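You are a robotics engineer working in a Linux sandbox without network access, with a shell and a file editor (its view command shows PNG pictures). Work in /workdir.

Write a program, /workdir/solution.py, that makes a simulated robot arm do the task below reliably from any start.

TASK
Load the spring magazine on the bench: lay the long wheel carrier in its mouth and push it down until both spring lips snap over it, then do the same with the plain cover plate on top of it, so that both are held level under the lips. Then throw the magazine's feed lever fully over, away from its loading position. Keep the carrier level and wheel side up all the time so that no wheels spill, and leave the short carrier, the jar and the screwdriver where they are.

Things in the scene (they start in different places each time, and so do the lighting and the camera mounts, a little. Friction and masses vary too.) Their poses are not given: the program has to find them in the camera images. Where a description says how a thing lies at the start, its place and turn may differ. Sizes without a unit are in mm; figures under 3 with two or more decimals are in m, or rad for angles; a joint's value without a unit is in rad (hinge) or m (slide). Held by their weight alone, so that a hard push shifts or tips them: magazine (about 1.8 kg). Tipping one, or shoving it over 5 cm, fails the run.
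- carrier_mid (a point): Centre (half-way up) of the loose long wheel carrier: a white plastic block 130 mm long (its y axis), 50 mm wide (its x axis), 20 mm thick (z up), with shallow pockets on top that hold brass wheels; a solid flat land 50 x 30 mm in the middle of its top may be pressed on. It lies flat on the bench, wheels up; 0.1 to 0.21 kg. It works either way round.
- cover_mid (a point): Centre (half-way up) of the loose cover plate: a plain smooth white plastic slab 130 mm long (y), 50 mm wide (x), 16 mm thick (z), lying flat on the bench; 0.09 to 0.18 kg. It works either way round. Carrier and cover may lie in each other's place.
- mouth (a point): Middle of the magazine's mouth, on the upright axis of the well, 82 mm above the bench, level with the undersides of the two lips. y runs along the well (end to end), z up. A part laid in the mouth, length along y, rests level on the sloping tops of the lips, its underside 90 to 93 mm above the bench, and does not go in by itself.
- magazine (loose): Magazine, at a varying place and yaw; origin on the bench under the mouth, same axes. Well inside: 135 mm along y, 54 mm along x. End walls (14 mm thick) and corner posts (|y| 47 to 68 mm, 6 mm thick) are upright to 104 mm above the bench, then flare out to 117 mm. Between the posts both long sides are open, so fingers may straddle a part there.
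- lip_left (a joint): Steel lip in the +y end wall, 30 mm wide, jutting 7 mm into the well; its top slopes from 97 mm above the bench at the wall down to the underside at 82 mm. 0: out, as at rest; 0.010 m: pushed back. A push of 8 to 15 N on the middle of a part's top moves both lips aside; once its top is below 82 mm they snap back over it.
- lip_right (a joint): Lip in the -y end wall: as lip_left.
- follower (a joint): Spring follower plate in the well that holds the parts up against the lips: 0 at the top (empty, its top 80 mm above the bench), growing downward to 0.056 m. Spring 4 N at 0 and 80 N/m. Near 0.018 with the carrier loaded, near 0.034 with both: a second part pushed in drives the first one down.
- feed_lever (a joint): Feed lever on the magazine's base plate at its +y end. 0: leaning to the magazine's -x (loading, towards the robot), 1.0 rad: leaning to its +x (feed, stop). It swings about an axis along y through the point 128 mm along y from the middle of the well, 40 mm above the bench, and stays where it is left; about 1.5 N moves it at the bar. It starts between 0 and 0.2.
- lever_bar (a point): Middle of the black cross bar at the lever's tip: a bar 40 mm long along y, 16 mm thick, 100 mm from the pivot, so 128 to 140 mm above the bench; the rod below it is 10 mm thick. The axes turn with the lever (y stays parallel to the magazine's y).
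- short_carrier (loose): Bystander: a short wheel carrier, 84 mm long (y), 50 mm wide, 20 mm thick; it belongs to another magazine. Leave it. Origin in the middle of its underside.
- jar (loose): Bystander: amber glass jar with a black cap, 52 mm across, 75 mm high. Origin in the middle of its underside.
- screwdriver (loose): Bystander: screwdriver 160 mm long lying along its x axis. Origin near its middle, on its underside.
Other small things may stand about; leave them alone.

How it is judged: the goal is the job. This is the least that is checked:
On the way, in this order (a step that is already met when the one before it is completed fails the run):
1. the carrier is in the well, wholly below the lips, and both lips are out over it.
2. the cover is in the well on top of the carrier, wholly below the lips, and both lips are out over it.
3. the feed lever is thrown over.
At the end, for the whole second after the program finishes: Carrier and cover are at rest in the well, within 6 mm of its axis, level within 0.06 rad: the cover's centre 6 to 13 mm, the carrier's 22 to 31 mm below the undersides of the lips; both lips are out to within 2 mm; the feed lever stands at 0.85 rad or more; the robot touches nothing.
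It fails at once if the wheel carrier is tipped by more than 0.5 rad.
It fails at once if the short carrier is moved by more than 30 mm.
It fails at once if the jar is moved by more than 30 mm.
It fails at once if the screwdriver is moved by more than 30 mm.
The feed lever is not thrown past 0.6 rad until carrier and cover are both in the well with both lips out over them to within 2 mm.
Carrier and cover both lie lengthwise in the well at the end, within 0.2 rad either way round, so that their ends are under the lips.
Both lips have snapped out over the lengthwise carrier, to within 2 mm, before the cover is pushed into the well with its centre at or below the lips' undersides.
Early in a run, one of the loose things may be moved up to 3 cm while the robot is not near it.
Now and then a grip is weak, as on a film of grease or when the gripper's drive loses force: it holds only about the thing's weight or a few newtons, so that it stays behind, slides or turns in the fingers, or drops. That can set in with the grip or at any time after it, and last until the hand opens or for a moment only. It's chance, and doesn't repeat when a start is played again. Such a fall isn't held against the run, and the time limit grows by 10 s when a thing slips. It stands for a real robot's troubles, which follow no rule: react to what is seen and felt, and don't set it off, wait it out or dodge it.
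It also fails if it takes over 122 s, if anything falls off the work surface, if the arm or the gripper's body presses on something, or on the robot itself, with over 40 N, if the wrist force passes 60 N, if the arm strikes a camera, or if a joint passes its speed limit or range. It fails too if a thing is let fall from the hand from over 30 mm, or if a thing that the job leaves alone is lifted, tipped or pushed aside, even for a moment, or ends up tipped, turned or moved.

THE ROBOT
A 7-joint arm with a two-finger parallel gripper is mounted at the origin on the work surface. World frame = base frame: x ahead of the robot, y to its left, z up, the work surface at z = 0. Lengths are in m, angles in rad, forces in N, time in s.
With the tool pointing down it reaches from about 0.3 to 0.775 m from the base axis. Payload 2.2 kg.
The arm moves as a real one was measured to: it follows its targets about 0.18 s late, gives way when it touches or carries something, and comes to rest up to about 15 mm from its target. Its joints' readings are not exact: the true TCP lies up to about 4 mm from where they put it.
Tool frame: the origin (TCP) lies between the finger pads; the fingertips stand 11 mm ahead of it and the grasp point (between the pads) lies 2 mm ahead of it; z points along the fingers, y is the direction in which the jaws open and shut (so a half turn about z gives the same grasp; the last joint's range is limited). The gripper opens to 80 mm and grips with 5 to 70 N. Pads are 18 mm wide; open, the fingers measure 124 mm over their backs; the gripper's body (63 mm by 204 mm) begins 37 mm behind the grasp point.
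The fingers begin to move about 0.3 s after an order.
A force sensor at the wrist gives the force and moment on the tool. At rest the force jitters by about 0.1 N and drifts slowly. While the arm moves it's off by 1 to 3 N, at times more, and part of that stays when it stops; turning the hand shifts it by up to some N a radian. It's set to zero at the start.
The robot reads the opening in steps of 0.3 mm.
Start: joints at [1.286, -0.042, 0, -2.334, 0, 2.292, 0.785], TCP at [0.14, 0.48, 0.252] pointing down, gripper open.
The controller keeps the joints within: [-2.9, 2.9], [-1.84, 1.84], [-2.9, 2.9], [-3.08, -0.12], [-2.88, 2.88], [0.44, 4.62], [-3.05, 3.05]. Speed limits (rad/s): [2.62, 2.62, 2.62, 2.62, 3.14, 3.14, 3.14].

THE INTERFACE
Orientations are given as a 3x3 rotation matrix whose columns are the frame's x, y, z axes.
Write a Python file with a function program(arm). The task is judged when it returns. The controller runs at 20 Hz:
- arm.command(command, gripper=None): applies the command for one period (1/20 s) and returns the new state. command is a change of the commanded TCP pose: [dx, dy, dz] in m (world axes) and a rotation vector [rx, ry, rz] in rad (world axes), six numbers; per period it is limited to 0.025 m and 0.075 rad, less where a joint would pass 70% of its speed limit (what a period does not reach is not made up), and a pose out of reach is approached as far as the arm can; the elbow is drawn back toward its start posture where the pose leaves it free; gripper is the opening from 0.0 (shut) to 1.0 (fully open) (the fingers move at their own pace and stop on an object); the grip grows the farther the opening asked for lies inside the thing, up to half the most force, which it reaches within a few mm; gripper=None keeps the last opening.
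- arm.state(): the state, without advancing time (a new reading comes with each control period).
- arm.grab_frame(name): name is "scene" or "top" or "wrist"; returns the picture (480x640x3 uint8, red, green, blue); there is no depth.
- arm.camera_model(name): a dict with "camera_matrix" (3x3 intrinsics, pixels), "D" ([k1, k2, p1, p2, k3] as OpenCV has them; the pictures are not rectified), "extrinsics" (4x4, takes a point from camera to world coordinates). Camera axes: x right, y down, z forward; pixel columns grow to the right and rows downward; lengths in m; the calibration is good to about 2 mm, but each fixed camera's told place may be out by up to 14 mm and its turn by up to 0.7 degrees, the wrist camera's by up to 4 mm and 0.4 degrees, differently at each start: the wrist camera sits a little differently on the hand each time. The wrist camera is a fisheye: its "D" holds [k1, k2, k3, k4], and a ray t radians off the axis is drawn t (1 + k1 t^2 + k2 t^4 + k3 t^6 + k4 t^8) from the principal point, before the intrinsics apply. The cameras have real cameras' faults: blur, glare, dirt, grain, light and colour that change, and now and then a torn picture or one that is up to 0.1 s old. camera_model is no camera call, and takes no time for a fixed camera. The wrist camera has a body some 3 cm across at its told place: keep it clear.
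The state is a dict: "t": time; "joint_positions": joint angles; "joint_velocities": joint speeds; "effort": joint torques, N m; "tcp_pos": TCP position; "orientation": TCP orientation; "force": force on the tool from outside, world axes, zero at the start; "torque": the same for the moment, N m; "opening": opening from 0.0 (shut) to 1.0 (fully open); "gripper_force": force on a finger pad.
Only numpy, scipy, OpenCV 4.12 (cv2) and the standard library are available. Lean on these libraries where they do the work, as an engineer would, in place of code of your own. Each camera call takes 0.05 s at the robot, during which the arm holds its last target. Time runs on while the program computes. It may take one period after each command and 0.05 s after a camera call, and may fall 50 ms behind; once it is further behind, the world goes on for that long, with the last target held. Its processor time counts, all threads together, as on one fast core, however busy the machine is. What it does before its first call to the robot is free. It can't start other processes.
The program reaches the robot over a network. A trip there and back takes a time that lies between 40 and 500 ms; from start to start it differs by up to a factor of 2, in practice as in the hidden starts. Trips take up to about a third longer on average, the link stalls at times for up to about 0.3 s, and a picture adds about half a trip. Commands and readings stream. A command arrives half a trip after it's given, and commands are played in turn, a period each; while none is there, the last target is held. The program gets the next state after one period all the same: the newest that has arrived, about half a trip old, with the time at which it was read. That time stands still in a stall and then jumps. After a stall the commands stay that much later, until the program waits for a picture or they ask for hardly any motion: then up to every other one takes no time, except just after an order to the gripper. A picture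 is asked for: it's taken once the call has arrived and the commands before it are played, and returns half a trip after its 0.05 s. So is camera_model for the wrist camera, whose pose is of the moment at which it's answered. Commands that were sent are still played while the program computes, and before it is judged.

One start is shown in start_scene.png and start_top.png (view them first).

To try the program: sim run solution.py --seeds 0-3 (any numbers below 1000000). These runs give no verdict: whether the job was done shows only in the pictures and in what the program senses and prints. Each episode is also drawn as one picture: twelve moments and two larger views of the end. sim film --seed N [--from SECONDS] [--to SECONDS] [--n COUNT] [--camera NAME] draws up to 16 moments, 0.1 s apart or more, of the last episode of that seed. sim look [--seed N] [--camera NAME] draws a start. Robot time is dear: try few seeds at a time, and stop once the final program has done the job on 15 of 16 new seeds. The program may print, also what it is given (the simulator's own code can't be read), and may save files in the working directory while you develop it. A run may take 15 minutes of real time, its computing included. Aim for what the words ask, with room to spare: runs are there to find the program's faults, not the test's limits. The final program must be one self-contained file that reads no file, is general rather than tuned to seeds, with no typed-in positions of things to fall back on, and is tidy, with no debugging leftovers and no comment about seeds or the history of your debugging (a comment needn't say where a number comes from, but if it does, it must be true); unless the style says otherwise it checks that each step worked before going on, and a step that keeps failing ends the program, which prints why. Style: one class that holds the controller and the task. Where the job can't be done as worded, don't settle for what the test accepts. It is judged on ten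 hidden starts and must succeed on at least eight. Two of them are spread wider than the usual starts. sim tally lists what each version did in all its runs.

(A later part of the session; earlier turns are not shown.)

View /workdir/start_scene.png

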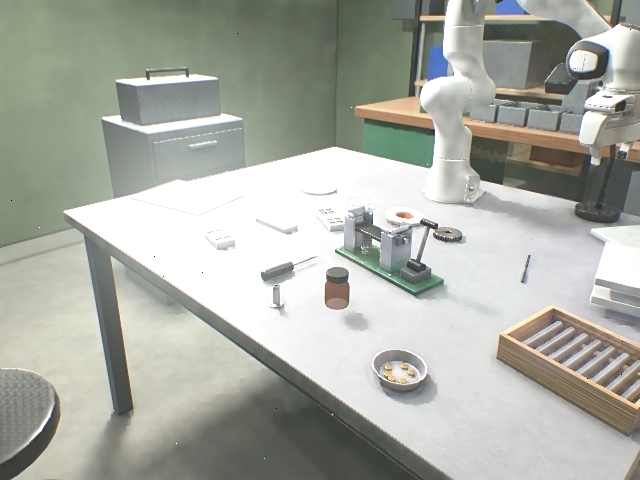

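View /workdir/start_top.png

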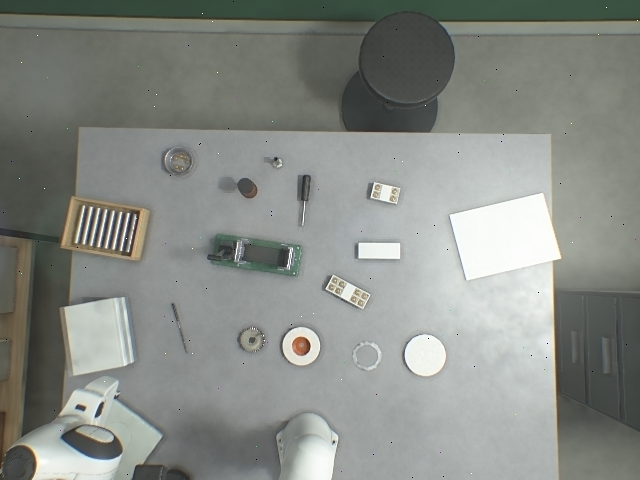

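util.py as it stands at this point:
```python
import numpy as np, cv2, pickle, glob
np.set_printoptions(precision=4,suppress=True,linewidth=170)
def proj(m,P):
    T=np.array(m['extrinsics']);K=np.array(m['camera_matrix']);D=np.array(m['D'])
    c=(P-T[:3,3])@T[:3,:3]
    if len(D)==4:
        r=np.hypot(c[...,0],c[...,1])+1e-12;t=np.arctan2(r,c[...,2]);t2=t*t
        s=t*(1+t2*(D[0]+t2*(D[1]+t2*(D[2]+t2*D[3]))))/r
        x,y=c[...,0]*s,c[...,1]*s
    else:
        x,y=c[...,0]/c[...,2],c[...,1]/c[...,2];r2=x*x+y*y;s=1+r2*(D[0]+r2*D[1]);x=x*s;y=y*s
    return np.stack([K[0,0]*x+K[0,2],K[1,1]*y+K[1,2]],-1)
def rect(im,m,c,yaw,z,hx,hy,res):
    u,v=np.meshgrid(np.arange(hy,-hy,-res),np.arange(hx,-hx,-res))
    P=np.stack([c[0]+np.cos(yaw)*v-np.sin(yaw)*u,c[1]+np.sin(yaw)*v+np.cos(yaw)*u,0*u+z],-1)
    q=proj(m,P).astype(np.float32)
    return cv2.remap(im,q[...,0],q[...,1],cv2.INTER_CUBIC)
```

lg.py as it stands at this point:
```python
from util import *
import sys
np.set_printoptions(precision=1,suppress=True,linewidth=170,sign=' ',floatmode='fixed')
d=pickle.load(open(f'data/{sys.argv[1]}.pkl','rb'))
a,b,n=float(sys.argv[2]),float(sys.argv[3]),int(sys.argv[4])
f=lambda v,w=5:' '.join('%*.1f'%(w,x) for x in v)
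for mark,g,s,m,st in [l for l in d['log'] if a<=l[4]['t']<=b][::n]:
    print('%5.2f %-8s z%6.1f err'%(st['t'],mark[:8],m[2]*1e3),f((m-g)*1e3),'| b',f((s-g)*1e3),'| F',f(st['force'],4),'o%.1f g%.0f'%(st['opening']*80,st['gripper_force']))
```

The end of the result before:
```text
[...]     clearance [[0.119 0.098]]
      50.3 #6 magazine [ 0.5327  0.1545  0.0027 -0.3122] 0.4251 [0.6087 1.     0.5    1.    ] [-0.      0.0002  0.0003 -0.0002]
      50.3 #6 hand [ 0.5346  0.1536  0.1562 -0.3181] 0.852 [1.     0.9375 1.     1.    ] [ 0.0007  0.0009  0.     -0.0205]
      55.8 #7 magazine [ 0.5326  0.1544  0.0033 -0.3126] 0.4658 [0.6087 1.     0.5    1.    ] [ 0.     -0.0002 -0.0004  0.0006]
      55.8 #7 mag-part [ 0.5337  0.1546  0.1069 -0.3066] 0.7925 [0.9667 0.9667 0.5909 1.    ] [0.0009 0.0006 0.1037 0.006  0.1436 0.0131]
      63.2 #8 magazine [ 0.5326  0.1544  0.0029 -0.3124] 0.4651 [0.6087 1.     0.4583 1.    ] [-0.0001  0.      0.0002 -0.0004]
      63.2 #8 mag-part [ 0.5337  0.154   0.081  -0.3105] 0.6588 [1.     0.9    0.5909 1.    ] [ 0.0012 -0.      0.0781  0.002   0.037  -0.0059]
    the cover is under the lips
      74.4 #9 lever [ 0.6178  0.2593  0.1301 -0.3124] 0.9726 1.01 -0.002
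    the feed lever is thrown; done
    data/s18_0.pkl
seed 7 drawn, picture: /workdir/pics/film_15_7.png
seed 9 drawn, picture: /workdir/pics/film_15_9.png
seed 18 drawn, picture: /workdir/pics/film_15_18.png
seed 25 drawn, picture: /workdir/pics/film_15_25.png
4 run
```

```bash
cd /workdir; cat > crop.py <<'EOF'
from util import *
import sys
o=[]
for a in sys.argv[1:]:
  f,ids=a.split(':');d=pickle.load(open(f'data/{f}.pkl','rb'))
  for i in map(int,ids.split(',')):
    im=d['shots'][i]['picture'][40:400,250:470,::-1];k=2.2
    im=np.clip((im/np.percentile(im,97))**.9*235,0,255).astype(np.uint8)
    im=cv2.resize(im,None,fx=k,fy=k,interpolation=cv2.INTER_CUBIC)
    last={n[0]:n for n in d['notes'] if n[1]==i}
    for n in last.values():
        for q in n[4][::2]-[250,40]: cv2.circle(im,tuple(np.round(((q+.5)*k-.5)*16).astype(int).tolist()),12,(0,0,255),-1,cv2.LINE_AA,4)
    cv2.putText(im,f'{f}:{i}',(5,20),0,.7,(0,255,255),2);o.append(im)
c=4
while len(o)%c:o.append(o[0]*0)
cv2.imwrite('m.png',np.vstack([np.hstack(o[i:i+c]) for i in range(0,len(o),c)]))
EOF
python3 crop.py s7_0:6,7 s9_0:6,7 s25_0:6,7 s18_0:6,7; python3 lg.py s7_0 44 56 4
```

View /workdir/m.png

```text
44.00 look     z 153.3 err  -8.0 -39.4  -0.8  87.1   5.0  -2.7 | b   5.6   0.8   0.3 -11.1 -18.6   5.7 | F -0.3 -0.3 -2.0 o49.4 g35
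44.23 look     z 154.6 err  -7.8   0.5   0.5  22.2   5.9  -3.8 | b   5.6   1.1   0.3 -12.1 -17.3   5.3 | F -0.4  0.5 -2.4 o49.4 g35
44.43 look     z 154.3 err  -2.7   5.3   0.2   4.3   4.0   0.6 | b   0.8   0.1   2.5  -0.7  -0.3  -2.0 | F  0.0  0.2 -1.2 o49.4 g35
45.24 lay_in_m z 152.1 err  -0.0   2.5  -1.5  -1.8   4.6   2.7 | b  -2.3  -0.9   4.2   4.4  -4.2  -5.8 | F -0.3 -0.2 -2.1 o49.4 g35
45.42 lay_in_m z 152.1 err   0.6   5.1   6.8  -1.7  51.4   2.7 | b   4.7   1.0   0.7  -9.8 -19.2   2.3 | F -0.3 -0.0 -1.9 o49.4 g35
45.65 lay_in_m z 151.5 err   0.6   4.3   8.8   1.7  53.0   0.1 | b   5.5   1.2   0.3 -10.6 -20.4   3.4 | F  0.6 -1.1 -1.4 o49.4 g35
45.85 lay_in_m z 144.2 err  -1.3   1.9   1.6   0.6  15.6   3.3 | b   5.5   1.2   0.3 -10.9 -21.0   2.7 | F -0.1 -0.4 -1.7 o49.4 g35
46.03 lay_in_m z 139.9 err  -0.8   2.8  -2.7  -0.7   5.6   4.8 | b   2.8   0.9   4.6  -9.6 -18.8  -3.5 | F -0.1  0.1 -1.7 o49.4 g35
46.24 lay_in_m z 140.2 err   0.2   2.3  -2.5  -2.2   4.1   2.9 | b  -4.3  -1.6   6.0   7.0 -10.9  -7.1 | F -0.2 -0.1 -1.9 o49.4 g35
46.45 lay_in_m z 140.5 err   0.4   1.9  -2.2  -2.1   3.2   2.1 | b  -5.2  -2.5   6.1  11.5  -8.1  -7.0 | F -0.2 -0.0 -2.0 o49.4 g35
46.63 lay_in_m z 141.3 err   0.7   1.5  -1.3  -2.3   3.3   0.6 | b  -5.3  -2.9   6.1  11.6  -7.4  -7.0 | F  0.3 -0.0 -2.4 o49.4 g35
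46.85 lay_in_m z 142.0 err   0.9   1.2  -0.7  -3.0   3.4  -0.5 | b  -5.5  -3.1   6.1  12.7  -7.7  -6.9 | F -0.3  0.1 -1.8 o49.4 g35
47.04 lay_in_m z 142.0 err   1.0   0.9   1.9  -3.4   3.2  -0.6 | b  -2.8  -2.2   1.7  11.9  -5.6 -11.0 | F -0.3  0.1 -2.1 o49.4 g35
47.24 lay_in_m z 142.0 err   0.9   0.8   8.3  -3.4   3.1  -0.6 | b  -1.0  -1.5  -1.3   8.2  -5.6 -12.3 | F -0.1 -0.1 -1.9 o49.4 g35
47.42 lay_in_m z 140.8 err   0.2   0.8  15.4  -3.3   3.1   0.0 | b  -0.9  -1.0  -1.5   2.7  -6.6 -13.1 | F -0.1 -0.1 -1.6 o49.4 g35
47.62 lay_in_m z 134.2 err  -0.1   0.9  17.1  -2.6   3.5  -0.3 | b  -0.0  -0.6  -1.4  -2.9  -8.4 -13.4 | F  0.2  0.1 -1.8 o49.4 g35
47.84 lay_in_m z 124.4 err  -0.1   1.0  13.6  -1.5   3.7   0.4 | b   3.1   0.1  -1.3  -7.1 -10.9 -12.0 | F -0.5  0.1 -1.8 o49.4 g35
48.05 lay_in_m z 115.2 err  -0.5   0.9   7.1  -0.8   3.3   1.9 | b   5.4   0.6  -1.3  -8.8 -12.2 -10.8 | F  0.1 -0.0 -2.0 o49.4 g35
48.25 release  z 112.8 err  -0.2   1.3   4.7  -1.1   3.6   0.1 | b   6.3   0.5  -1.3  -6.2 -10.9  -9.5 | F -1.3  0.4  2.9 o49.4 g35
48.44 release  z 112.9 err  -0.1   1.3   4.7  -1.9   3.5  -0.3 | b   6.2  -0.1  -1.3   1.3  -8.3  -8.2 | F -1.3  0.3  2.3 o49.4 g35
48.64 release  z 112.9 err  -0.0   1.3   4.8  -1.9   3.5  -0.3 | b   5.7  -0.4  -1.3   3.9  -7.4  -8.1 | F -0.9  0.5  2.1 o49.4 g35
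48.84 release  z 111.8 err  -0.2   1.3   3.7  -1.8   3.2   0.6 | b   5.7  -0.4  -1.3   4.0  -7.3  -8.1 | F -0.2  0.4  0.2 o57.9 g0
49.02 inspect  z 109.8 err  -0.5   1.3  -1.6  -1.6   2.9   1.5 | b   2.8  -0.6   0.6   5.4  -8.6  -2.6 | F  0.1 -0.1 -0.3 o67.7 g0
49.21 inspect  z 109.6 err  -0.5   1.3 -20.6  -1.6   2.9   1.5 | b  -3.6  -1.5   3.8  15.1  -6.2   2.2 | F -0.0  0.1  0.0 o68.0 g0
49.44 inspect  z 110.7 err  -0.0   1.3 -38.8  -1.7   2.2  -0.3 | b  -5.7  -1.7   4.0  18.0  -1.2   3.0 | F  0.0 -0.1 -0.2 o68.0 g0
49.64 inspect  z 125.8 err   0.5  -1.2 -27.8  -3.2 -40.6  -5.3 | b  -5.9  -1.3   3.9  10.8  15.8   8.7 | F -0.3  0.6 -0.6 o68.0 g0
49.85 inspect  z 150.0 err   1.0  -2.7  -3.7  -5.3 -57.8 -11.3 | b  -5.6  -1.2   3.2  10.9  19.0   3.7 | F  0.4 -0.2  0.3 o68.0 g0
50.03 inspect  z 157.8 err   2.3  -1.5   4.1  -7.8 -26.8  -9.7 | b  -4.0  -1.1   0.7  11.6  21.2  -3.1 | F  0.1 -0.3  0.2 o68.0 g0
50.25 inspect  z 156.3 err   1.2  -2.6   2.6  -7.2  -8.4  -1.9 | b  -1.3  -0.8  -3.9  11.3  19.8  -1.4 | F -0.1 -0.3  0.3 o68.0 g0
50.45 inspect  z 155.1 err   0.8  -2.0   1.4  -5.5  -5.7  -3.6 | b  -1.2  -0.8  -4.1  11.1  19.3  -0.7 | F  0.0  0.0  0.4 o77.0 g0
50.65 look     z 153.9 err   0.7  -1.4   0.2  -4.7  -5.4  -3.5 | b  -0.1  -0.1  -0.3   0.7   1.2  -0.1 | F  0.1  0.0  0.3 o80.0 g0
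51.28 press    z 153.4 err   0.7  -1.4  -0.3  -4.7  -5.5  -3.1 | b  -2.5  -0.6   1.7   5.6   8.9   2.5 | F -0.1  0.1  0.0 o80.0 g0
51.47 press    z 153.4 err   0.7  -1.4  -0.3  -4.6  -5.5  -3.1 | b  -4.8  -1.1   3.3  10.6  17.1   4.7 | F -0.4  0.1  0.2 o80.0 g0
51.67 press    z 153.3 err   0.7  -1.4  -0.3  -4.7  -5.5  -3.1 | b  -4.9  -1.1   3.4  11.0  17.7   4.9 | F -0.0 -0.2  0.4 o80.0 g0
51.88 press    z 153.4 err   0.7  -1.4  -0.3  -4.7  -5.3  -3.1 | b  -4.9  -1.1   3.4  11.0  17.7   4.9 | F -0.1 -0.1  0.4 o66.9 g0
52.06 press    z 153.3 err   0.7  -1.5  -0.3  -4.9  -5.1  -3.0 | b  -5.0  -1.2   3.4  11.1  17.4   4.8 | F -0.1 -0.2  0.2 o49.4 g0
52.27 press    z 153.3 err   0.7  -1.5  -0.3  -4.9  -4.9  -2.9 | b  -4.9  -1.2   3.4  11.3  17.0   4.7 | F -0.2  0.1  0.1 o28.1 g0
52.48 press    z 153.4 err   0.7  -1.4  -0.3  -4.9  -4.8  -2.9 | b  -4.9  -1.2   3.4  11.5  16.8   4.6 | F -0.2 -0.1  0.4 o8.2 g0
52.67 press    z 153.4 err   0.7  -1.4   4.6  -4.8  -4.8  -2.9 | b  -1.9  -0.9  -2.6  11.6  18.2  -0.4 | F -0.2  0.1  0.3 o0.5 g0
52.86 press    z 153.3 err   0.6  -1.5  18.3  -4.8  -4.7  -2.8 | b  -1.2  -0.8  -4.1  11.6  18.7  -1.8 | F -0.3 -0.0  0.1 o0.5 g0
53.08 press    z 149.3 err   0.6  -1.4  22.0  -4.6  -4.3  -3.6 | b  -1.2  -0.8  -4.2  11.6  18.6  -1.9 | F -0.5  0.7  0.7 o0.5 g0
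53.27 press    z 135.7 err   0.4  -1.2   8.3  -4.2  -4.4  -3.2 | b  -1.1  -0.9  -4.1  11.7  18.1  -2.1 | F -0.4  0.4  0.0 o0.5 g0
53.48 press    z 125.0 err   0.2  -1.3  -2.4  -4.2  -4.9  -1.6 | b  -0.4  -0.8  -0.4  11.6  16.0   3.2 | F -0.1 -0.1 -0.2 o0.5 g0
53.67 press    z 124.3 err   0.2  -1.3   2.1  -4.2  -4.8  -1.9 | b   0.4  -0.7  -1.6  11.6  16.0   2.6 | F -0.1  0.0  0.5 o0.5 g0
53.88 press    z 124.3 err   0.3  -1.3   9.2  -4.2  -4.8  -2.0 | b   1.8  -0.6  -3.8  11.7  16.8   0.0 | F -0.2  0.0  0.4 o0.5 g0
54.08 press    z 123.1 err   0.1  -1.2  15.0  -4.1  -5.0  -1.3 | b   2.0  -0.6  -3.9  11.6  16.9  -0.0 | F  0.2  0.1  0.4 o0.5 g0
54.26 press    z 122.0 err   0.6  -1.2  20.9  -4.1  -4.2  -3.6 | b   2.9  -0.5  -3.9  11.6  16.7   0.5 | F -2.1  0.1  5.4 o0.5 g3
54.48 press    z 120.1 err   1.0  -1.1  26.0  -4.0  -3.5  -5.5 | b   3.9  -0.4  -3.9  11.6  16.4   1.2 | F -3.2 -0.1  8.4 o0.5 g4
54.68 press    z 116.8 err   1.1  -0.9  29.7  -3.7  -3.2  -6.0 | b   5.7  -0.3  -3.9  11.6  15.8   2.4 | F -3.9 -0.2 10.6 o0.5 g5
54.82 press    z 111.8 err   0.8  -0.6  27.1  -3.3  -3.1  -5.6 | b   5.8  -0.3  -5.1  11.7  15.1   3.5 | F  0.3 -0.8  4.4 o0.5 g3
55.08 press    z  91.3 err  -0.1  -1.1   6.5  -3.7  -4.0  -2.9 | b   5.3  -0.3  -7.4  11.9  13.9   5.0 | F -0.8 -0.1  2.4 o0.5 g1
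55.27 inspect  z  86.4 err  -0.1  -1.1  -1.8  -3.7  -4.7  -0.6 | b   1.6  -0.7  -1.2  12.0  13.3   5.6 | F -0.7 -0.0  3.0 o0.5 g2
55.39 inspect  z  86.4 err  -0.1  -1.1 -23.0  -3.7  -4.8  -0.5 | b  -5.3  -1.3   3.8  12.1  12.9   6.9 | F -1.0  0.3  3.5 o0.5 g2
55.67 inspect  z  87.3 err   0.3  -1.0 -49.0  -3.7  -4.3  -2.0 | b  -5.8  -1.3   4.2  12.2  12.7   7.0 | F -1.4 -0.2  1.9 o0.5 g1
55.88 inspect  z 103.2 err   2.1  -0.9 -49.9  -3.9  -2.8  -6.4 | b  -5.8  -1.3   4.1  12.3  12.6   6.9 | F  0.4 -0.8 -0.3 o0.5 g0
```

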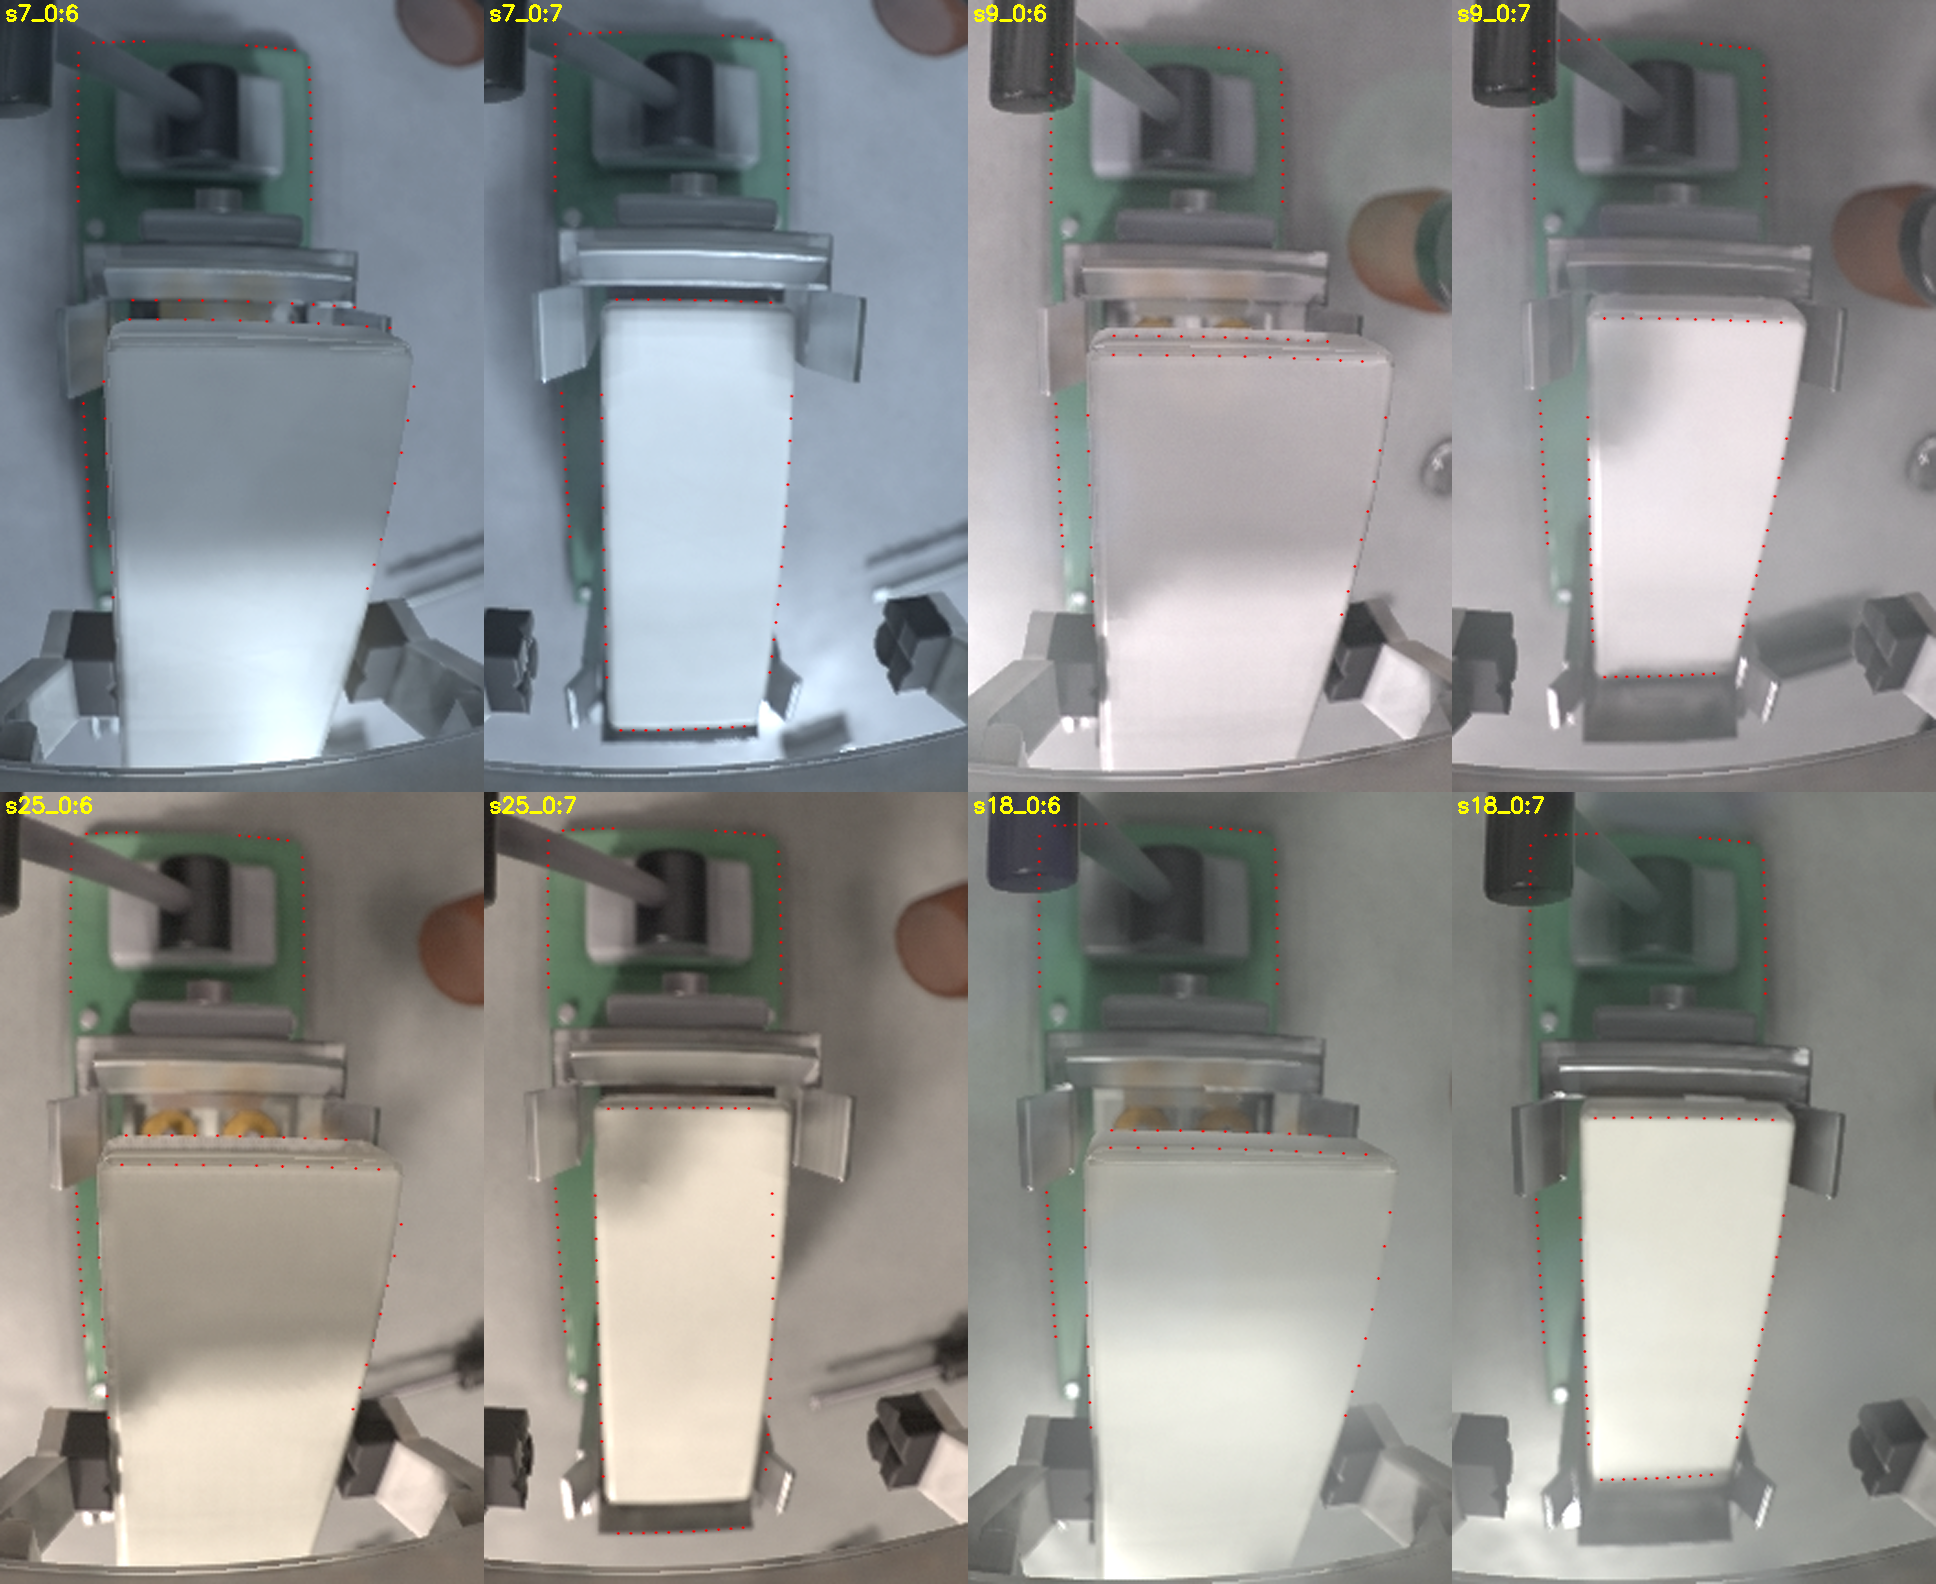

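```bash
cd /workdir; cat > tm.py <<'EOF'
from util import *
import sys,itertools
for f in sys.argv[1:]:
    d=pickle.load(open(f'data/{f}.pkl','rb'));G=[(k,list(g)) for k,g in itertools.groupby(d['log'],key=lambda l:l[0])]
    print(f,' '.join('%s:%.1f'%(k[:6],g2[0][4]['t']-g[0][4]['t']) for (k,g),(k2,g2) in zip(G,G[1:])))
EOF
python3 tm.py s7_0 s9_0 s25_0 s18_0; python3 lg.py s25_0 11 25.5 5;  python3 lg.py s18_0 63 76 5
```

```text
s7_0 survey:2.5 look:3.4 find_o:3.9 look:1.8 grasp:4.5 load_p:2.4 look:1.1 lay_in:3.4 releas:0.7 inspec:1.6 look:0.8 press:4.1 inspec:2.2 look:0.8 find_o:2.8 look:0.9 grasp:4.3 load_p:2.6 look:1.4 lay_in:3.0 releas:0.7 inspec:1.5 look:0.8 press:4.0 inspec:2.1 look:0.9 throw_:9.3
s9_0 survey:2.5 look:3.8 find_o:3.7 look:1.1 grasp:4.8 load_p:2.4 look:1.4 lay_in:3.2 releas:0.8 inspec:1.5 look:0.9 press:4.0 inspec:2.2 look:1.0 find_o:2.2 look:1.1 grasp:3.8 load_p:1.9 look:1.4 lay_in:1.7 releas:0.8 inspec:1.5 look:0.9 press:4.2 inspec:2.2 look:0.9 throw_:9.9
s25_0 survey:2.5 look:4.4 find_o:2.8 look:1.7 grasp:5.0 load_p:4.5 look:4.1 lay_in:2.5 releas:0.8 inspec:1.6 look:1.0 press:4.1 inspec:2.4 look:1.1 find_o:2.7 look:1.4 grasp:4.9 load_p:2.5 look:1.7 lay_in:3.6 releas:1.1 inspec:1.8 look:1.1 inspec:0.6 look:1.3 press:6.8 inspec:2.3 look:1.1 throw_:9.4
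s18_0 survey:2.4 look:4.2 find_o:2.0 look:1.2 grasp:5.0 load_p:2.6 look:3.6 lay_in:3.2 releas:0.8 inspec:1.5 look:0.9 press:3.9 inspec:2.2 look:1.0 find_o:2.3 look:3.5 grasp:3.9 load_p:2.1 look:3.7 lay_in:2.2 releas:0.8 inspec:1.5 look:0.9 press:4.3 inspec:2.2 look:0.9 throw_:9.5
11.56 grasp    z 114.7 err   0.7   0.5  -4.5  -2.4  -2.5  -3.9 | b  -2.9   0.6   2.0  -0.1   5.6   0.3 | F -0.4  0.3  0.7 o68.0 g0
11.82 grasp    z 114.7 err   2.1   4.8  18.5  -5.9  -2.5  -3.9 | b  -2.1  -1.4  -3.6  14.0  -5.1   7.4 | F -0.2  0.1  0.4 o68.0 g0
12.07 grasp    z 115.3 err   4.3  10.9  52.0 -11.0  -2.6  -2.8 | b  -1.7  -0.5  -4.2  10.1 -15.2   7.1 | F -0.5  0.1  0.5 o68.0 g0
12.34 grasp    z 104.5 err   2.8  10.6  55.5 -16.9  -3.9  -0.3 | b   1.6  -1.0  -4.2  10.0 -15.2   4.4 | F -0.3 -0.2  0.8 o68.0 g0
12.58 grasp    z  69.9 err  -2.0   4.1  20.9 -14.0  -4.0  -3.1 | b   5.4  -1.9  -4.5  13.9  -9.0   1.7 | F -0.4 -0.7  0.5 o68.0 g0
12.83 grasp    z  45.3 err  -6.7   0.8  -3.7 -11.8  -4.1  -7.7 | b   5.0  -2.2  -4.1  22.8   7.1  -4.7 | F  0.1 -0.1 -0.5 o68.0 g0
13.03 grasp    z  45.8 err  -2.2   0.6  -3.2 -10.9  -5.5  -2.0 | b   2.2  -1.1   3.2  18.7   9.9  -8.2 | F -0.2  0.1  0.1 o68.0 g0
13.33 grasp    z  47.1 err  -0.3   0.3   2.3  -4.8  -2.9   1.7 | b   4.3  -1.5  -2.3  17.4  11.0  -6.5 | F -0.5 -0.2  0.1 o68.0 g0
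13.58 grasp    z  47.4 err  -0.2   0.3  15.2   1.2  -0.1  -1.2 | b   5.4  -1.5  -4.7   4.5  -4.4   2.2 | F -0.2  0.1  0.1 o68.0 g0
13.83 grasp    z  46.9 err  -0.4   0.3  27.7   2.9   0.9  -2.6 | b   5.4  -1.5  -4.8   3.2 -12.0   2.3 | F -0.5  0.2  0.7 o68.0 g0
14.10 grasp    z  35.4 err  -2.7   0.7  21.4   3.0   1.2  -7.8 | b   5.3  -1.5  -4.9   4.3 -13.7   2.4 | F -0.4  0.0  0.7 o68.0 g0
14.34 grasp    z  20.8 err  -3.3   0.6   6.8   0.6  -2.3  -8.8 | b   5.4  -0.5  -5.0  -7.8   0.3   3.1 | F -0.2  0.5  0.9 o68.0 g0
14.58 grasp    z  13.2 err  -2.7   0.3  -0.8  -1.3  -4.8  -8.5 | b   5.4  -0.2  -5.0 -10.7  12.3   3.6 | F  0.7  0.3  1.8 o68.0 g0
14.78 grasp    z  13.2 err  -1.8   0.1  -0.8  -1.3  -4.9  -7.2 | b   4.7  -0.1  -3.0  -9.8  14.1   5.5 | F -0.4  0.1  0.4 o68.0 g0
15.06 grasp    z  13.2 err  -1.7   0.7  -0.8  -3.8  -4.8  -7.3 | b   3.4   0.2  -1.0  -9.1  15.3   8.0 | F -0.2  0.1  0.5 o68.0 g0
15.34 grasp    z  13.2 err  -1.3   1.7  -0.8  -4.2  -4.4  -6.5 | b   3.4  -0.8  -0.7   6.2  14.3   9.3 | F -0.4  0.2  0.5 o68.0 g0
15.59 grasp    z  13.4 err  -0.8   1.7  -0.6  -2.9  -3.0  -4.1 | b   3.6  -1.7  -0.6  14.4  11.9  10.4 | F -0.3 -0.1  0.5 o68.0 g0
15.82 grasp    z  13.6 err  -0.5   1.6  -0.4   2.6  -0.6  -2.5 | b   3.3  -2.2  -0.3   4.5   5.8   8.2 | F -0.1 -0.0  0.3 o68.0 g0
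16.08 grasp    z  13.7 err  -0.2   1.6  -0.3   6.3   0.9  -1.0 | b   3.2  -1.8  -0.1  -7.0   0.1   4.4 | F -0.4  0.3  0.1 o68.0 g0
16.32 grasp    z  13.7 err  -0.2   1.5  -0.3   6.1   0.9  -1.0 | b   3.2  -1.6   0.0  -9.1  -0.7   3.2 | F -0.3  0.4  0.3 o65.9 g0
16.57 load_par z  13.7 err  -0.4   0.4  -1.2   4.1   0.9  -1.0 | b   1.9  -0.9   3.4 -10.3  -0.2   3.5 | F -0.3  0.7 -0.0 o49.4 g35
16.79 load_par z  13.7 err  -0.4   0.3 -28.5   4.0   0.9  -1.0 | b  -3.7   1.1   7.5 -14.0   6.5   1.7 | F -0.1  0.5  0.4 o49.4 g35
17.09 load_par z  14.5 err  -0.0   0.3 -75.4   3.2   0.8   0.4 | b  -4.1   1.5   7.5 -12.0  11.2   0.7 | F -0.1  0.8 -2.6 o49.4 g35
17.32 load_par z  34.1 err   4.2  -1.2 -100.5 -21.9  -0.8   4.2 | b  -4.5   0.3   7.4  15.4  11.2  -0.2 | F -0.4  0.8 -3.2 o49.4 g35
17.58 load_par z  85.7 err   7.0  -5.6 -67.3 -110.6  -3.7   4.5 | b  -5.0  -0.3   7.2  22.4   2.0  -0.0 | F  0.3  0.2 -0.6 o49.4 g35
17.82 load_par z 133.9 err   4.1 -12.7 -19.1 -243.2   1.0   4.6 | b  -5.5  -0.4   6.6  22.5   3.6   0.8 | F  0.7  0.2 -1.0 o49.4 g35
18.09 load_par z 156.9 err  -0.7 -16.6   3.9 -356.5  -2.3   4.8 | b  -4.3  -0.7   4.1  22.4   7.8   5.8 | F -0.6  0.5  0.1 o49.4 g35
18.35 load_par z 154.8 err  -5.5 -19.9   1.8 -448.0  -2.7  -0.7 | b   4.8  -2.3  -1.0  22.4   5.9  -0.5 | F -0.0 -0.4 -1.3 o49.4 g35
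18.58 load_par z 154.7 err  -8.0 -24.7   1.7 -555.7  -1.4  -1.1 | b   5.9  -2.4  -0.5  22.4  -0.4  -6.2 | F -0.9  0.3 -1.5 o49.4 g35
18.84 load_par z 151.8 err -11.2 -28.7  -1.2 -626.6  -1.4  -6.3 | b   5.6  -2.2  -0.0  22.3  -7.6  -7.9 | F  0.3  0.1 -1.7 o49.4 g35
19.09 load_par z 150.7 err -10.2 -30.5  -2.3 -668.1  -1.4  -4.3 | b   5.6  -2.1  -0.0  22.3 -10.0  -5.2 | F -0.4 -0.6 -0.7 o49.4 g35
19.32 load_par z 151.0 err -10.3 -32.8  -2.0 -715.6  -2.4  -3.8 | b   5.6  -2.0  -0.0  22.2 -10.9  -1.9 | F  0.1 -0.1 -0.1 o49.4 g35
19.58 load_par z 151.5 err -10.0 -31.5  -1.5 -691.2  -4.0  -3.5 | b   5.7  -1.8  -0.0  22.2 -10.7   1.3 | F -1.1  0.0 -0.8 o49.4 g35
19.84 load_par z 151.5 err  -9.6 -29.5  -1.5 -653.6  -4.3  -2.5 | b   5.7  -1.7  -0.0  22.1  -9.7   4.1 | F -0.6 -0.6 -1.0 o49.4 g35
20.07 load_par z 151.6 err  -9.1 -28.0  -1.4 -623.5  -4.1  -1.5 | b   5.8  -1.5   0.0  22.0  -8.2   6.1 | F  0.9  0.6 -0.7 o49.4 g35
20.34 load_par z 151.7 err  -7.9 -23.8  -1.3 -532.1  -3.2  -0.1 | b   5.8  -1.3   0.0  22.0  -6.6   7.4 | F -1.4  0.6 -2.1 o49.4 g35
20.57 load_par z 151.8 err  -6.9 -21.3  -1.2 -462.4  -1.6   1.2 | b   5.8  -1.2   0.0  21.9  -5.2   8.2 | F -0.6  0.3 -1.8 o49.4 g35
20.85 load_par z 151.8 err  -4.7 -15.6  -1.2 -315.9   1.6   2.4 | b   5.8  -1.1   0.1  21.9  -4.3   8.5 | F  0.4 -0.8 -1.6 o49.4 g35
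21.07 load_par z 151.8 err  -2.9  -9.5  -1.2 -192.9   3.4   2.4 | b   5.8  -1.0   0.1  21.9  -4.0   8.4 | F -0.8  0.0 -0.9 o49.4 g35
21.31 look     z 151.8 err  -1.3  -2.7  -1.2 -77.4   4.8   1.9 | b   5.8  -1.0   0.1  21.9  -4.0   8.3 | F -0.4 -0.3 -1.5 o49.4 g35
21.58 look     z 151.7 err  -0.2   0.0  -1.3 -12.9   0.5  -0.2 | b   1.2  -0.1   2.3   2.7  -0.8  -1.5 | F -0.3  0.2 -1.4 o49.4 g35
22.41 look     z 148.7 err  -0.4  -0.4  -4.3 -10.0 -13.1   1.9 | b   0.6   0.0   2.6   0.1  -0.2  -2.8 | F -0.4  0.0 -1.5 o49.4 g35
22.63 look     z 148.6 err  -0.4  -0.6  -4.4 -10.5 -13.6   2.0 | b   0.5   0.0   2.6   0.0  -0.1  -2.8 | F -0.4 -0.3 -1.1 o49.4 g35
23.41 look     z 148.1 err  -0.7  -0.3  -4.9 -16.4 -14.9   3.4 | b   0.5   0.0   2.6   0.0  -0.0  -2.7 | F -0.3 -0.1 -1.1 o49.4 g35
24.26 look     z 148.1 err  -0.7  -0.4  -4.9 -16.6 -15.2   3.8 | b   0.5   0.0   2.6   0.0   0.0  -2.7 | F -0.2  0.2 -1.3 o49.4 g35
24.52 look     z 148.2 err  -0.7  -0.6  -4.8 -16.6 -15.5   3.7 | b   0.5   0.0   2.6   0.0   0.1  -2.7 | F -0.2  0.1 -1.4 o49.4 g35
25.40 lay_in_m z 148.2 err   1.4  -4.3   5.7 -30.0 -28.1   3.8 | b  -1.6  -0.7   0.3  10.7  19.5  -5.6 | F -0.4  0.2 -1.0 o49.4 g35
63.29 throw_le z 155.3 err   0.1   0.1  -1.0  -3.4  -0.8  -0.5 | b  -1.0  -0.9   1.9   7.6   2.3   2.5 | F  0.0 -0.2  0.6 o80.0 g0
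63.53 throw_le z 155.3 err   0.1   0.1 -15.4  -3.5  -0.8  -0.5 | b   1.3  -0.8   4.3  14.2   2.7  10.1 | F  0.0 -0.1  0.2 o80.0 g0
63.77 throw_le z 156.1 err   1.4  -4.3 -28.9  43.9  -0.2  -1.4 | b   0.9   1.6   4.4 -16.3  -2.4   7.3 | F -0.0  0.2 -0.4 o80.0 g0
64.05 throw_le z 173.3 err   7.6 -19.5 -11.7 212.8  -0.3  -2.3 | b   0.7   1.8   4.4 -22.2  -1.8   8.7 | F  0.2  0.1  0.5 o59.5 g0
64.28 throw_le z 185.4 err  12.5 -39.2   0.4 404.0   1.0  -4.5 | b  -3.9   0.4   3.8 -22.3   0.6   6.3 | F  0.0 -0.8  0.3 o36.3 g0
64.52 throw_le z 185.8 err  14.4 -51.2   0.8 545.7   1.1  -4.3 | b   4.3   2.9  -1.9 -22.3 -12.4   8.7 | F  0.4 -0.6 -0.7 o13.1 g0
64.74 throw_le z 185.8 err  16.2 -64.1   0.8 714.0   1.4  -4.5 | b   4.4   3.2  -2.1 -22.3 -15.0   4.0 | F -0.1 -0.1 -0.0 o0.5 g0
65.05 throw_le z 185.4 err  15.3 -64.1   0.4 674.6   1.6  -0.4 | b   4.3   3.3  -2.2 -22.3 -15.4  -0.7 | F -0.8 -1.0  0.5 o0.5 g0
65.29 throw_le z 184.0 err  13.0 -52.2  -1.0 573.9  -0.8   1.3 | b   4.2   3.5  -2.2 -22.3 -14.6  -4.3 | F  0.2  0.6  0.3 o0.5 g0
65.54 throw_le z 183.7 err   8.0 -32.1  -1.3 360.5  -2.1   0.7 | b   4.0   3.7  -2.2 -22.3 -13.7  -6.0 | F  0.1  0.1  0.3 o0.5 g0
65.80 throw_le z 183.7 err   2.8 -11.7  10.1 138.1  -2.3  -1.0 | b   4.7   4.3  -3.2 -22.2  -5.0   2.1 | F -0.2  0.1 -0.5 o0.5 g0
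66.05 throw_le z 183.4 err   0.5  -1.7  32.4  25.8  -1.9  -2.7 | b  -1.1   1.1  -4.4 -22.2   0.2   8.5 | F  0.5 -0.2 -0.1 o0.5 g0
66.28 throw_le z 179.5 err   0.1  -1.4  44.8   2.4  -4.6  -6.5 | b  -1.8   1.0  -4.5 -16.4  -2.7  11.7 | F  0.4 -0.3  0.5 o0.5 g0
66.36 throw_le z 175.7 err   0.5  -1.2  42.1   0.4  -4.2  -6.7 | b  -1.0  -0.4  -4.4   6.0  -6.7  15.5 | F  0.1  0.3  1.1 o0.5 g0
66.80 throw_le z 136.4 err   1.2  -1.7   2.8  -1.6   1.0  -6.8 | b  -0.9  -1.1  -4.3  10.4  -7.4  16.5 | F  0.6  0.1 -0.8 o0.5 g0
67.04 throw_le z 130.6 err   1.3  -1.6  -3.0  -1.5   1.5  -6.7 | b  -4.1  -3.1   2.4  10.4  -6.5  18.7 | F  0.3 -0.1  0.5 o0.5 g0
67.29 throw_le z 130.6 err   1.4  -1.3  -3.0  -1.7   0.7  -5.1 | b  -4.7  -3.1   3.6  11.3  -8.3  15.6 | F  0.3 -0.0  0.2 o0.5 g0
67.55 throw_le z 130.7 err   1.8  -1.5  -2.9  -2.9   0.4  -3.1 | b  -5.5  -2.1   3.8   7.7  -3.7   9.0 | F  0.4 -0.1  0.1 o0.5 g0
67.80 throw_le z 132.4 err   2.2  -1.1  -1.2  -3.0   1.3  -0.1 | b  -6.3  -1.3   4.4   4.2  -1.3   4.6 | F  0.4  0.2 -0.2 o0.5 g0
68.05 throw_le z 133.1 err  -8.6   3.2  -0.5  -1.9   1.6   1.4 | b   4.3   0.8  -1.4  13.6 -12.7  -3.8 | F  0.2 -0.1  0.3 o0.5 g0
68.17 throw_le z 133.1 err -14.7   5.5  -1.7  -1.2   1.4   1.5 | b   7.3  -0.2  -2.0  11.6 -12.6  -2.8 | F  0.6 -0.4 -0.1 o0.5 g0
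68.55 throw_le z 133.4 err -25.3   8.2  -6.6  -3.2   0.4   1.0 | b   7.9  -0.4  -1.9   9.8 -13.9  -0.8 | F  0.2 -0.1 -0.1 o0.5 g0
68.80 throw_le z 134.3 err -26.6   5.9  -9.2 -10.6  -1.2  -1.0 | b   7.9  -0.5  -1.9  10.6 -13.0  -1.3 | F  0.3  0.1  0.2 o0.5 g0
69.06 throw_le z 136.5 err -28.1   6.4  -8.9 -12.7  -0.6  -0.5 | b   7.9  -0.6  -1.9  10.9 -12.7  -1.1 | F  0.4 -0.4  0.1 o0.5 g0
69.28 throw_le z 140.3 err -31.4   7.5  -5.5 -12.0  -2.5  -2.4 | b   7.8  -0.7  -1.8  10.5 -13.4  -0.0 | F -0.9  0.1  0.1 o0.5 g1
69.51 throw_le z 143.1 err -34.2   8.4  -1.4 -11.1  -3.4  -3.4 | b   7.8  -0.7  -1.8   9.6 -14.8   1.6 | F -1.3  0.5 -0.1 o0.5 g1
69.64 throw_le z 144.3 err -39.7  10.2   2.8 -10.9  -3.1  -3.2 | b   7.7  -0.7  -1.7   9.0 -15.7   3.0 | F -0.6  0.1 -0.6 o0.5 g1
70.06 throw_le z 145.4 err -30.7   7.4   8.4 -10.7  -1.9  -2.7 | b   7.7  -0.8  -1.7   9.2 -15.6   3.8 | F -1.4  0.7 -0.2 o0.5 g1
70.31 throw_le z 143.9 err -26.5   6.1  10.3 -10.9  -1.0  -2.5 | b   7.6  -0.9  -1.7   9.6 -15.0   3.8 | F  0.0  1.6  0.4 o0.5 g1
70.53 throw_le z 141.2 err -17.1   3.2   7.5 -11.1  -0.2  -2.4 | b   7.4  -0.6  -1.7  11.4 -14.1   3.4 | F -0.2  0.7  0.6 o0.5 g1
70.80 throw_le z 136.5 err  -5.6  -0.4   2.8 -11.0  -0.5  -2.6 | b   7.1  -0.1  -1.8  14.0 -12.6   2.5 | F -1.8  0.7  1.5 o0.5 g1
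71.02 throw_le z 136.4 err  -2.6  -1.7   2.8 -10.8  -5.2  -5.5 | b   8.1   0.3  -2.8  16.0  -0.5   8.4 | F -2.6 -0.2  2.1 o0.5 g2
71.29 throw_le z 136.3 err  -2.2  -1.8   2.7  -9.4  -6.8  -5.8 | b   8.3   0.8  -3.3  18.6   3.1   7.7 | F -2.9 -0.5  2.2 o0.5 g1
71.55 throw_le z 136.3 err  -2.2  -1.8   2.7  -8.5  -6.9  -5.7 | b   8.9   1.5  -4.1  21.7   6.2   8.2 | F -3.1 -0.7  2.4 o0.5 g1
71.80 throw_le z 136.3 err   7.4  -4.8   2.7  -8.1  -6.9  -5.7 | b  -2.6   0.9  -0.1   2.1  13.5   5.0 | F -2.5 -0.7  2.1 o0.5 g1
72.05 throw_le z 135.6 err  30.5 -11.8  -2.2  -6.6  -6.3  -4.7 | b  -4.9   0.4   1.8  -8.3  18.6  -1.2 | F -2.4 -0.4  2.0 o0.5 g1
72.28 throw_le z 134.6 err  59.9 -20.0 -21.3  -4.5  -5.0  -2.3 | b  -5.1   0.2   2.1  -9.0  18.9  -2.7 | F -0.4 -1.3  0.2 o0.5 g0
72.54 throw_le z 130.4 err  82.6 -23.5 -45.9  -0.2  -1.3   4.0 | b  -5.2   0.0   2.2  -9.5  18.4  -2.8 | F  0.4  0.6 -0.5 o0.5 g0
72.79 throw_le z 138.8 err  72.3 -16.6 -46.2   0.2  -1.3   0.6 | b  -5.4  -0.2   2.4  -9.6  18.5  -2.1 | F  0.2 -0.7 -1.0 o0.5 g0
73.04 look     z 161.4 err  41.8  -4.0 -23.6   0.2   2.5   4.7 | b  -5.5  -0.4   2.3  -9.6  18.7  -1.6 | F -0.5 -0.4 -0.5 o0.5 g0
73.30 look     z 181.2 err  11.9   5.5  -3.8   0.6   6.5  10.0 | b  -6.5  -1.1   3.3 -11.3   8.4  -7.5 | F -0.2 -0.6  0.6 o0.5 g0
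73.55 look     z 185.8 err   2.1   4.2   0.8  -1.0   5.8   8.5 | b  -1.2  -0.9   0.7   0.7   0.9  -0.4 | F  0.2  0.1  0.3 o0.5 g0
73.78 look     z 184.5 err   0.7   3.4  -0.5  -1.1   3.3   5.7 | b   0.0   0.1  -0.1   0.4   0.3   0.3 | F  0.4 -0.0  0.1 o0.5 g0
```

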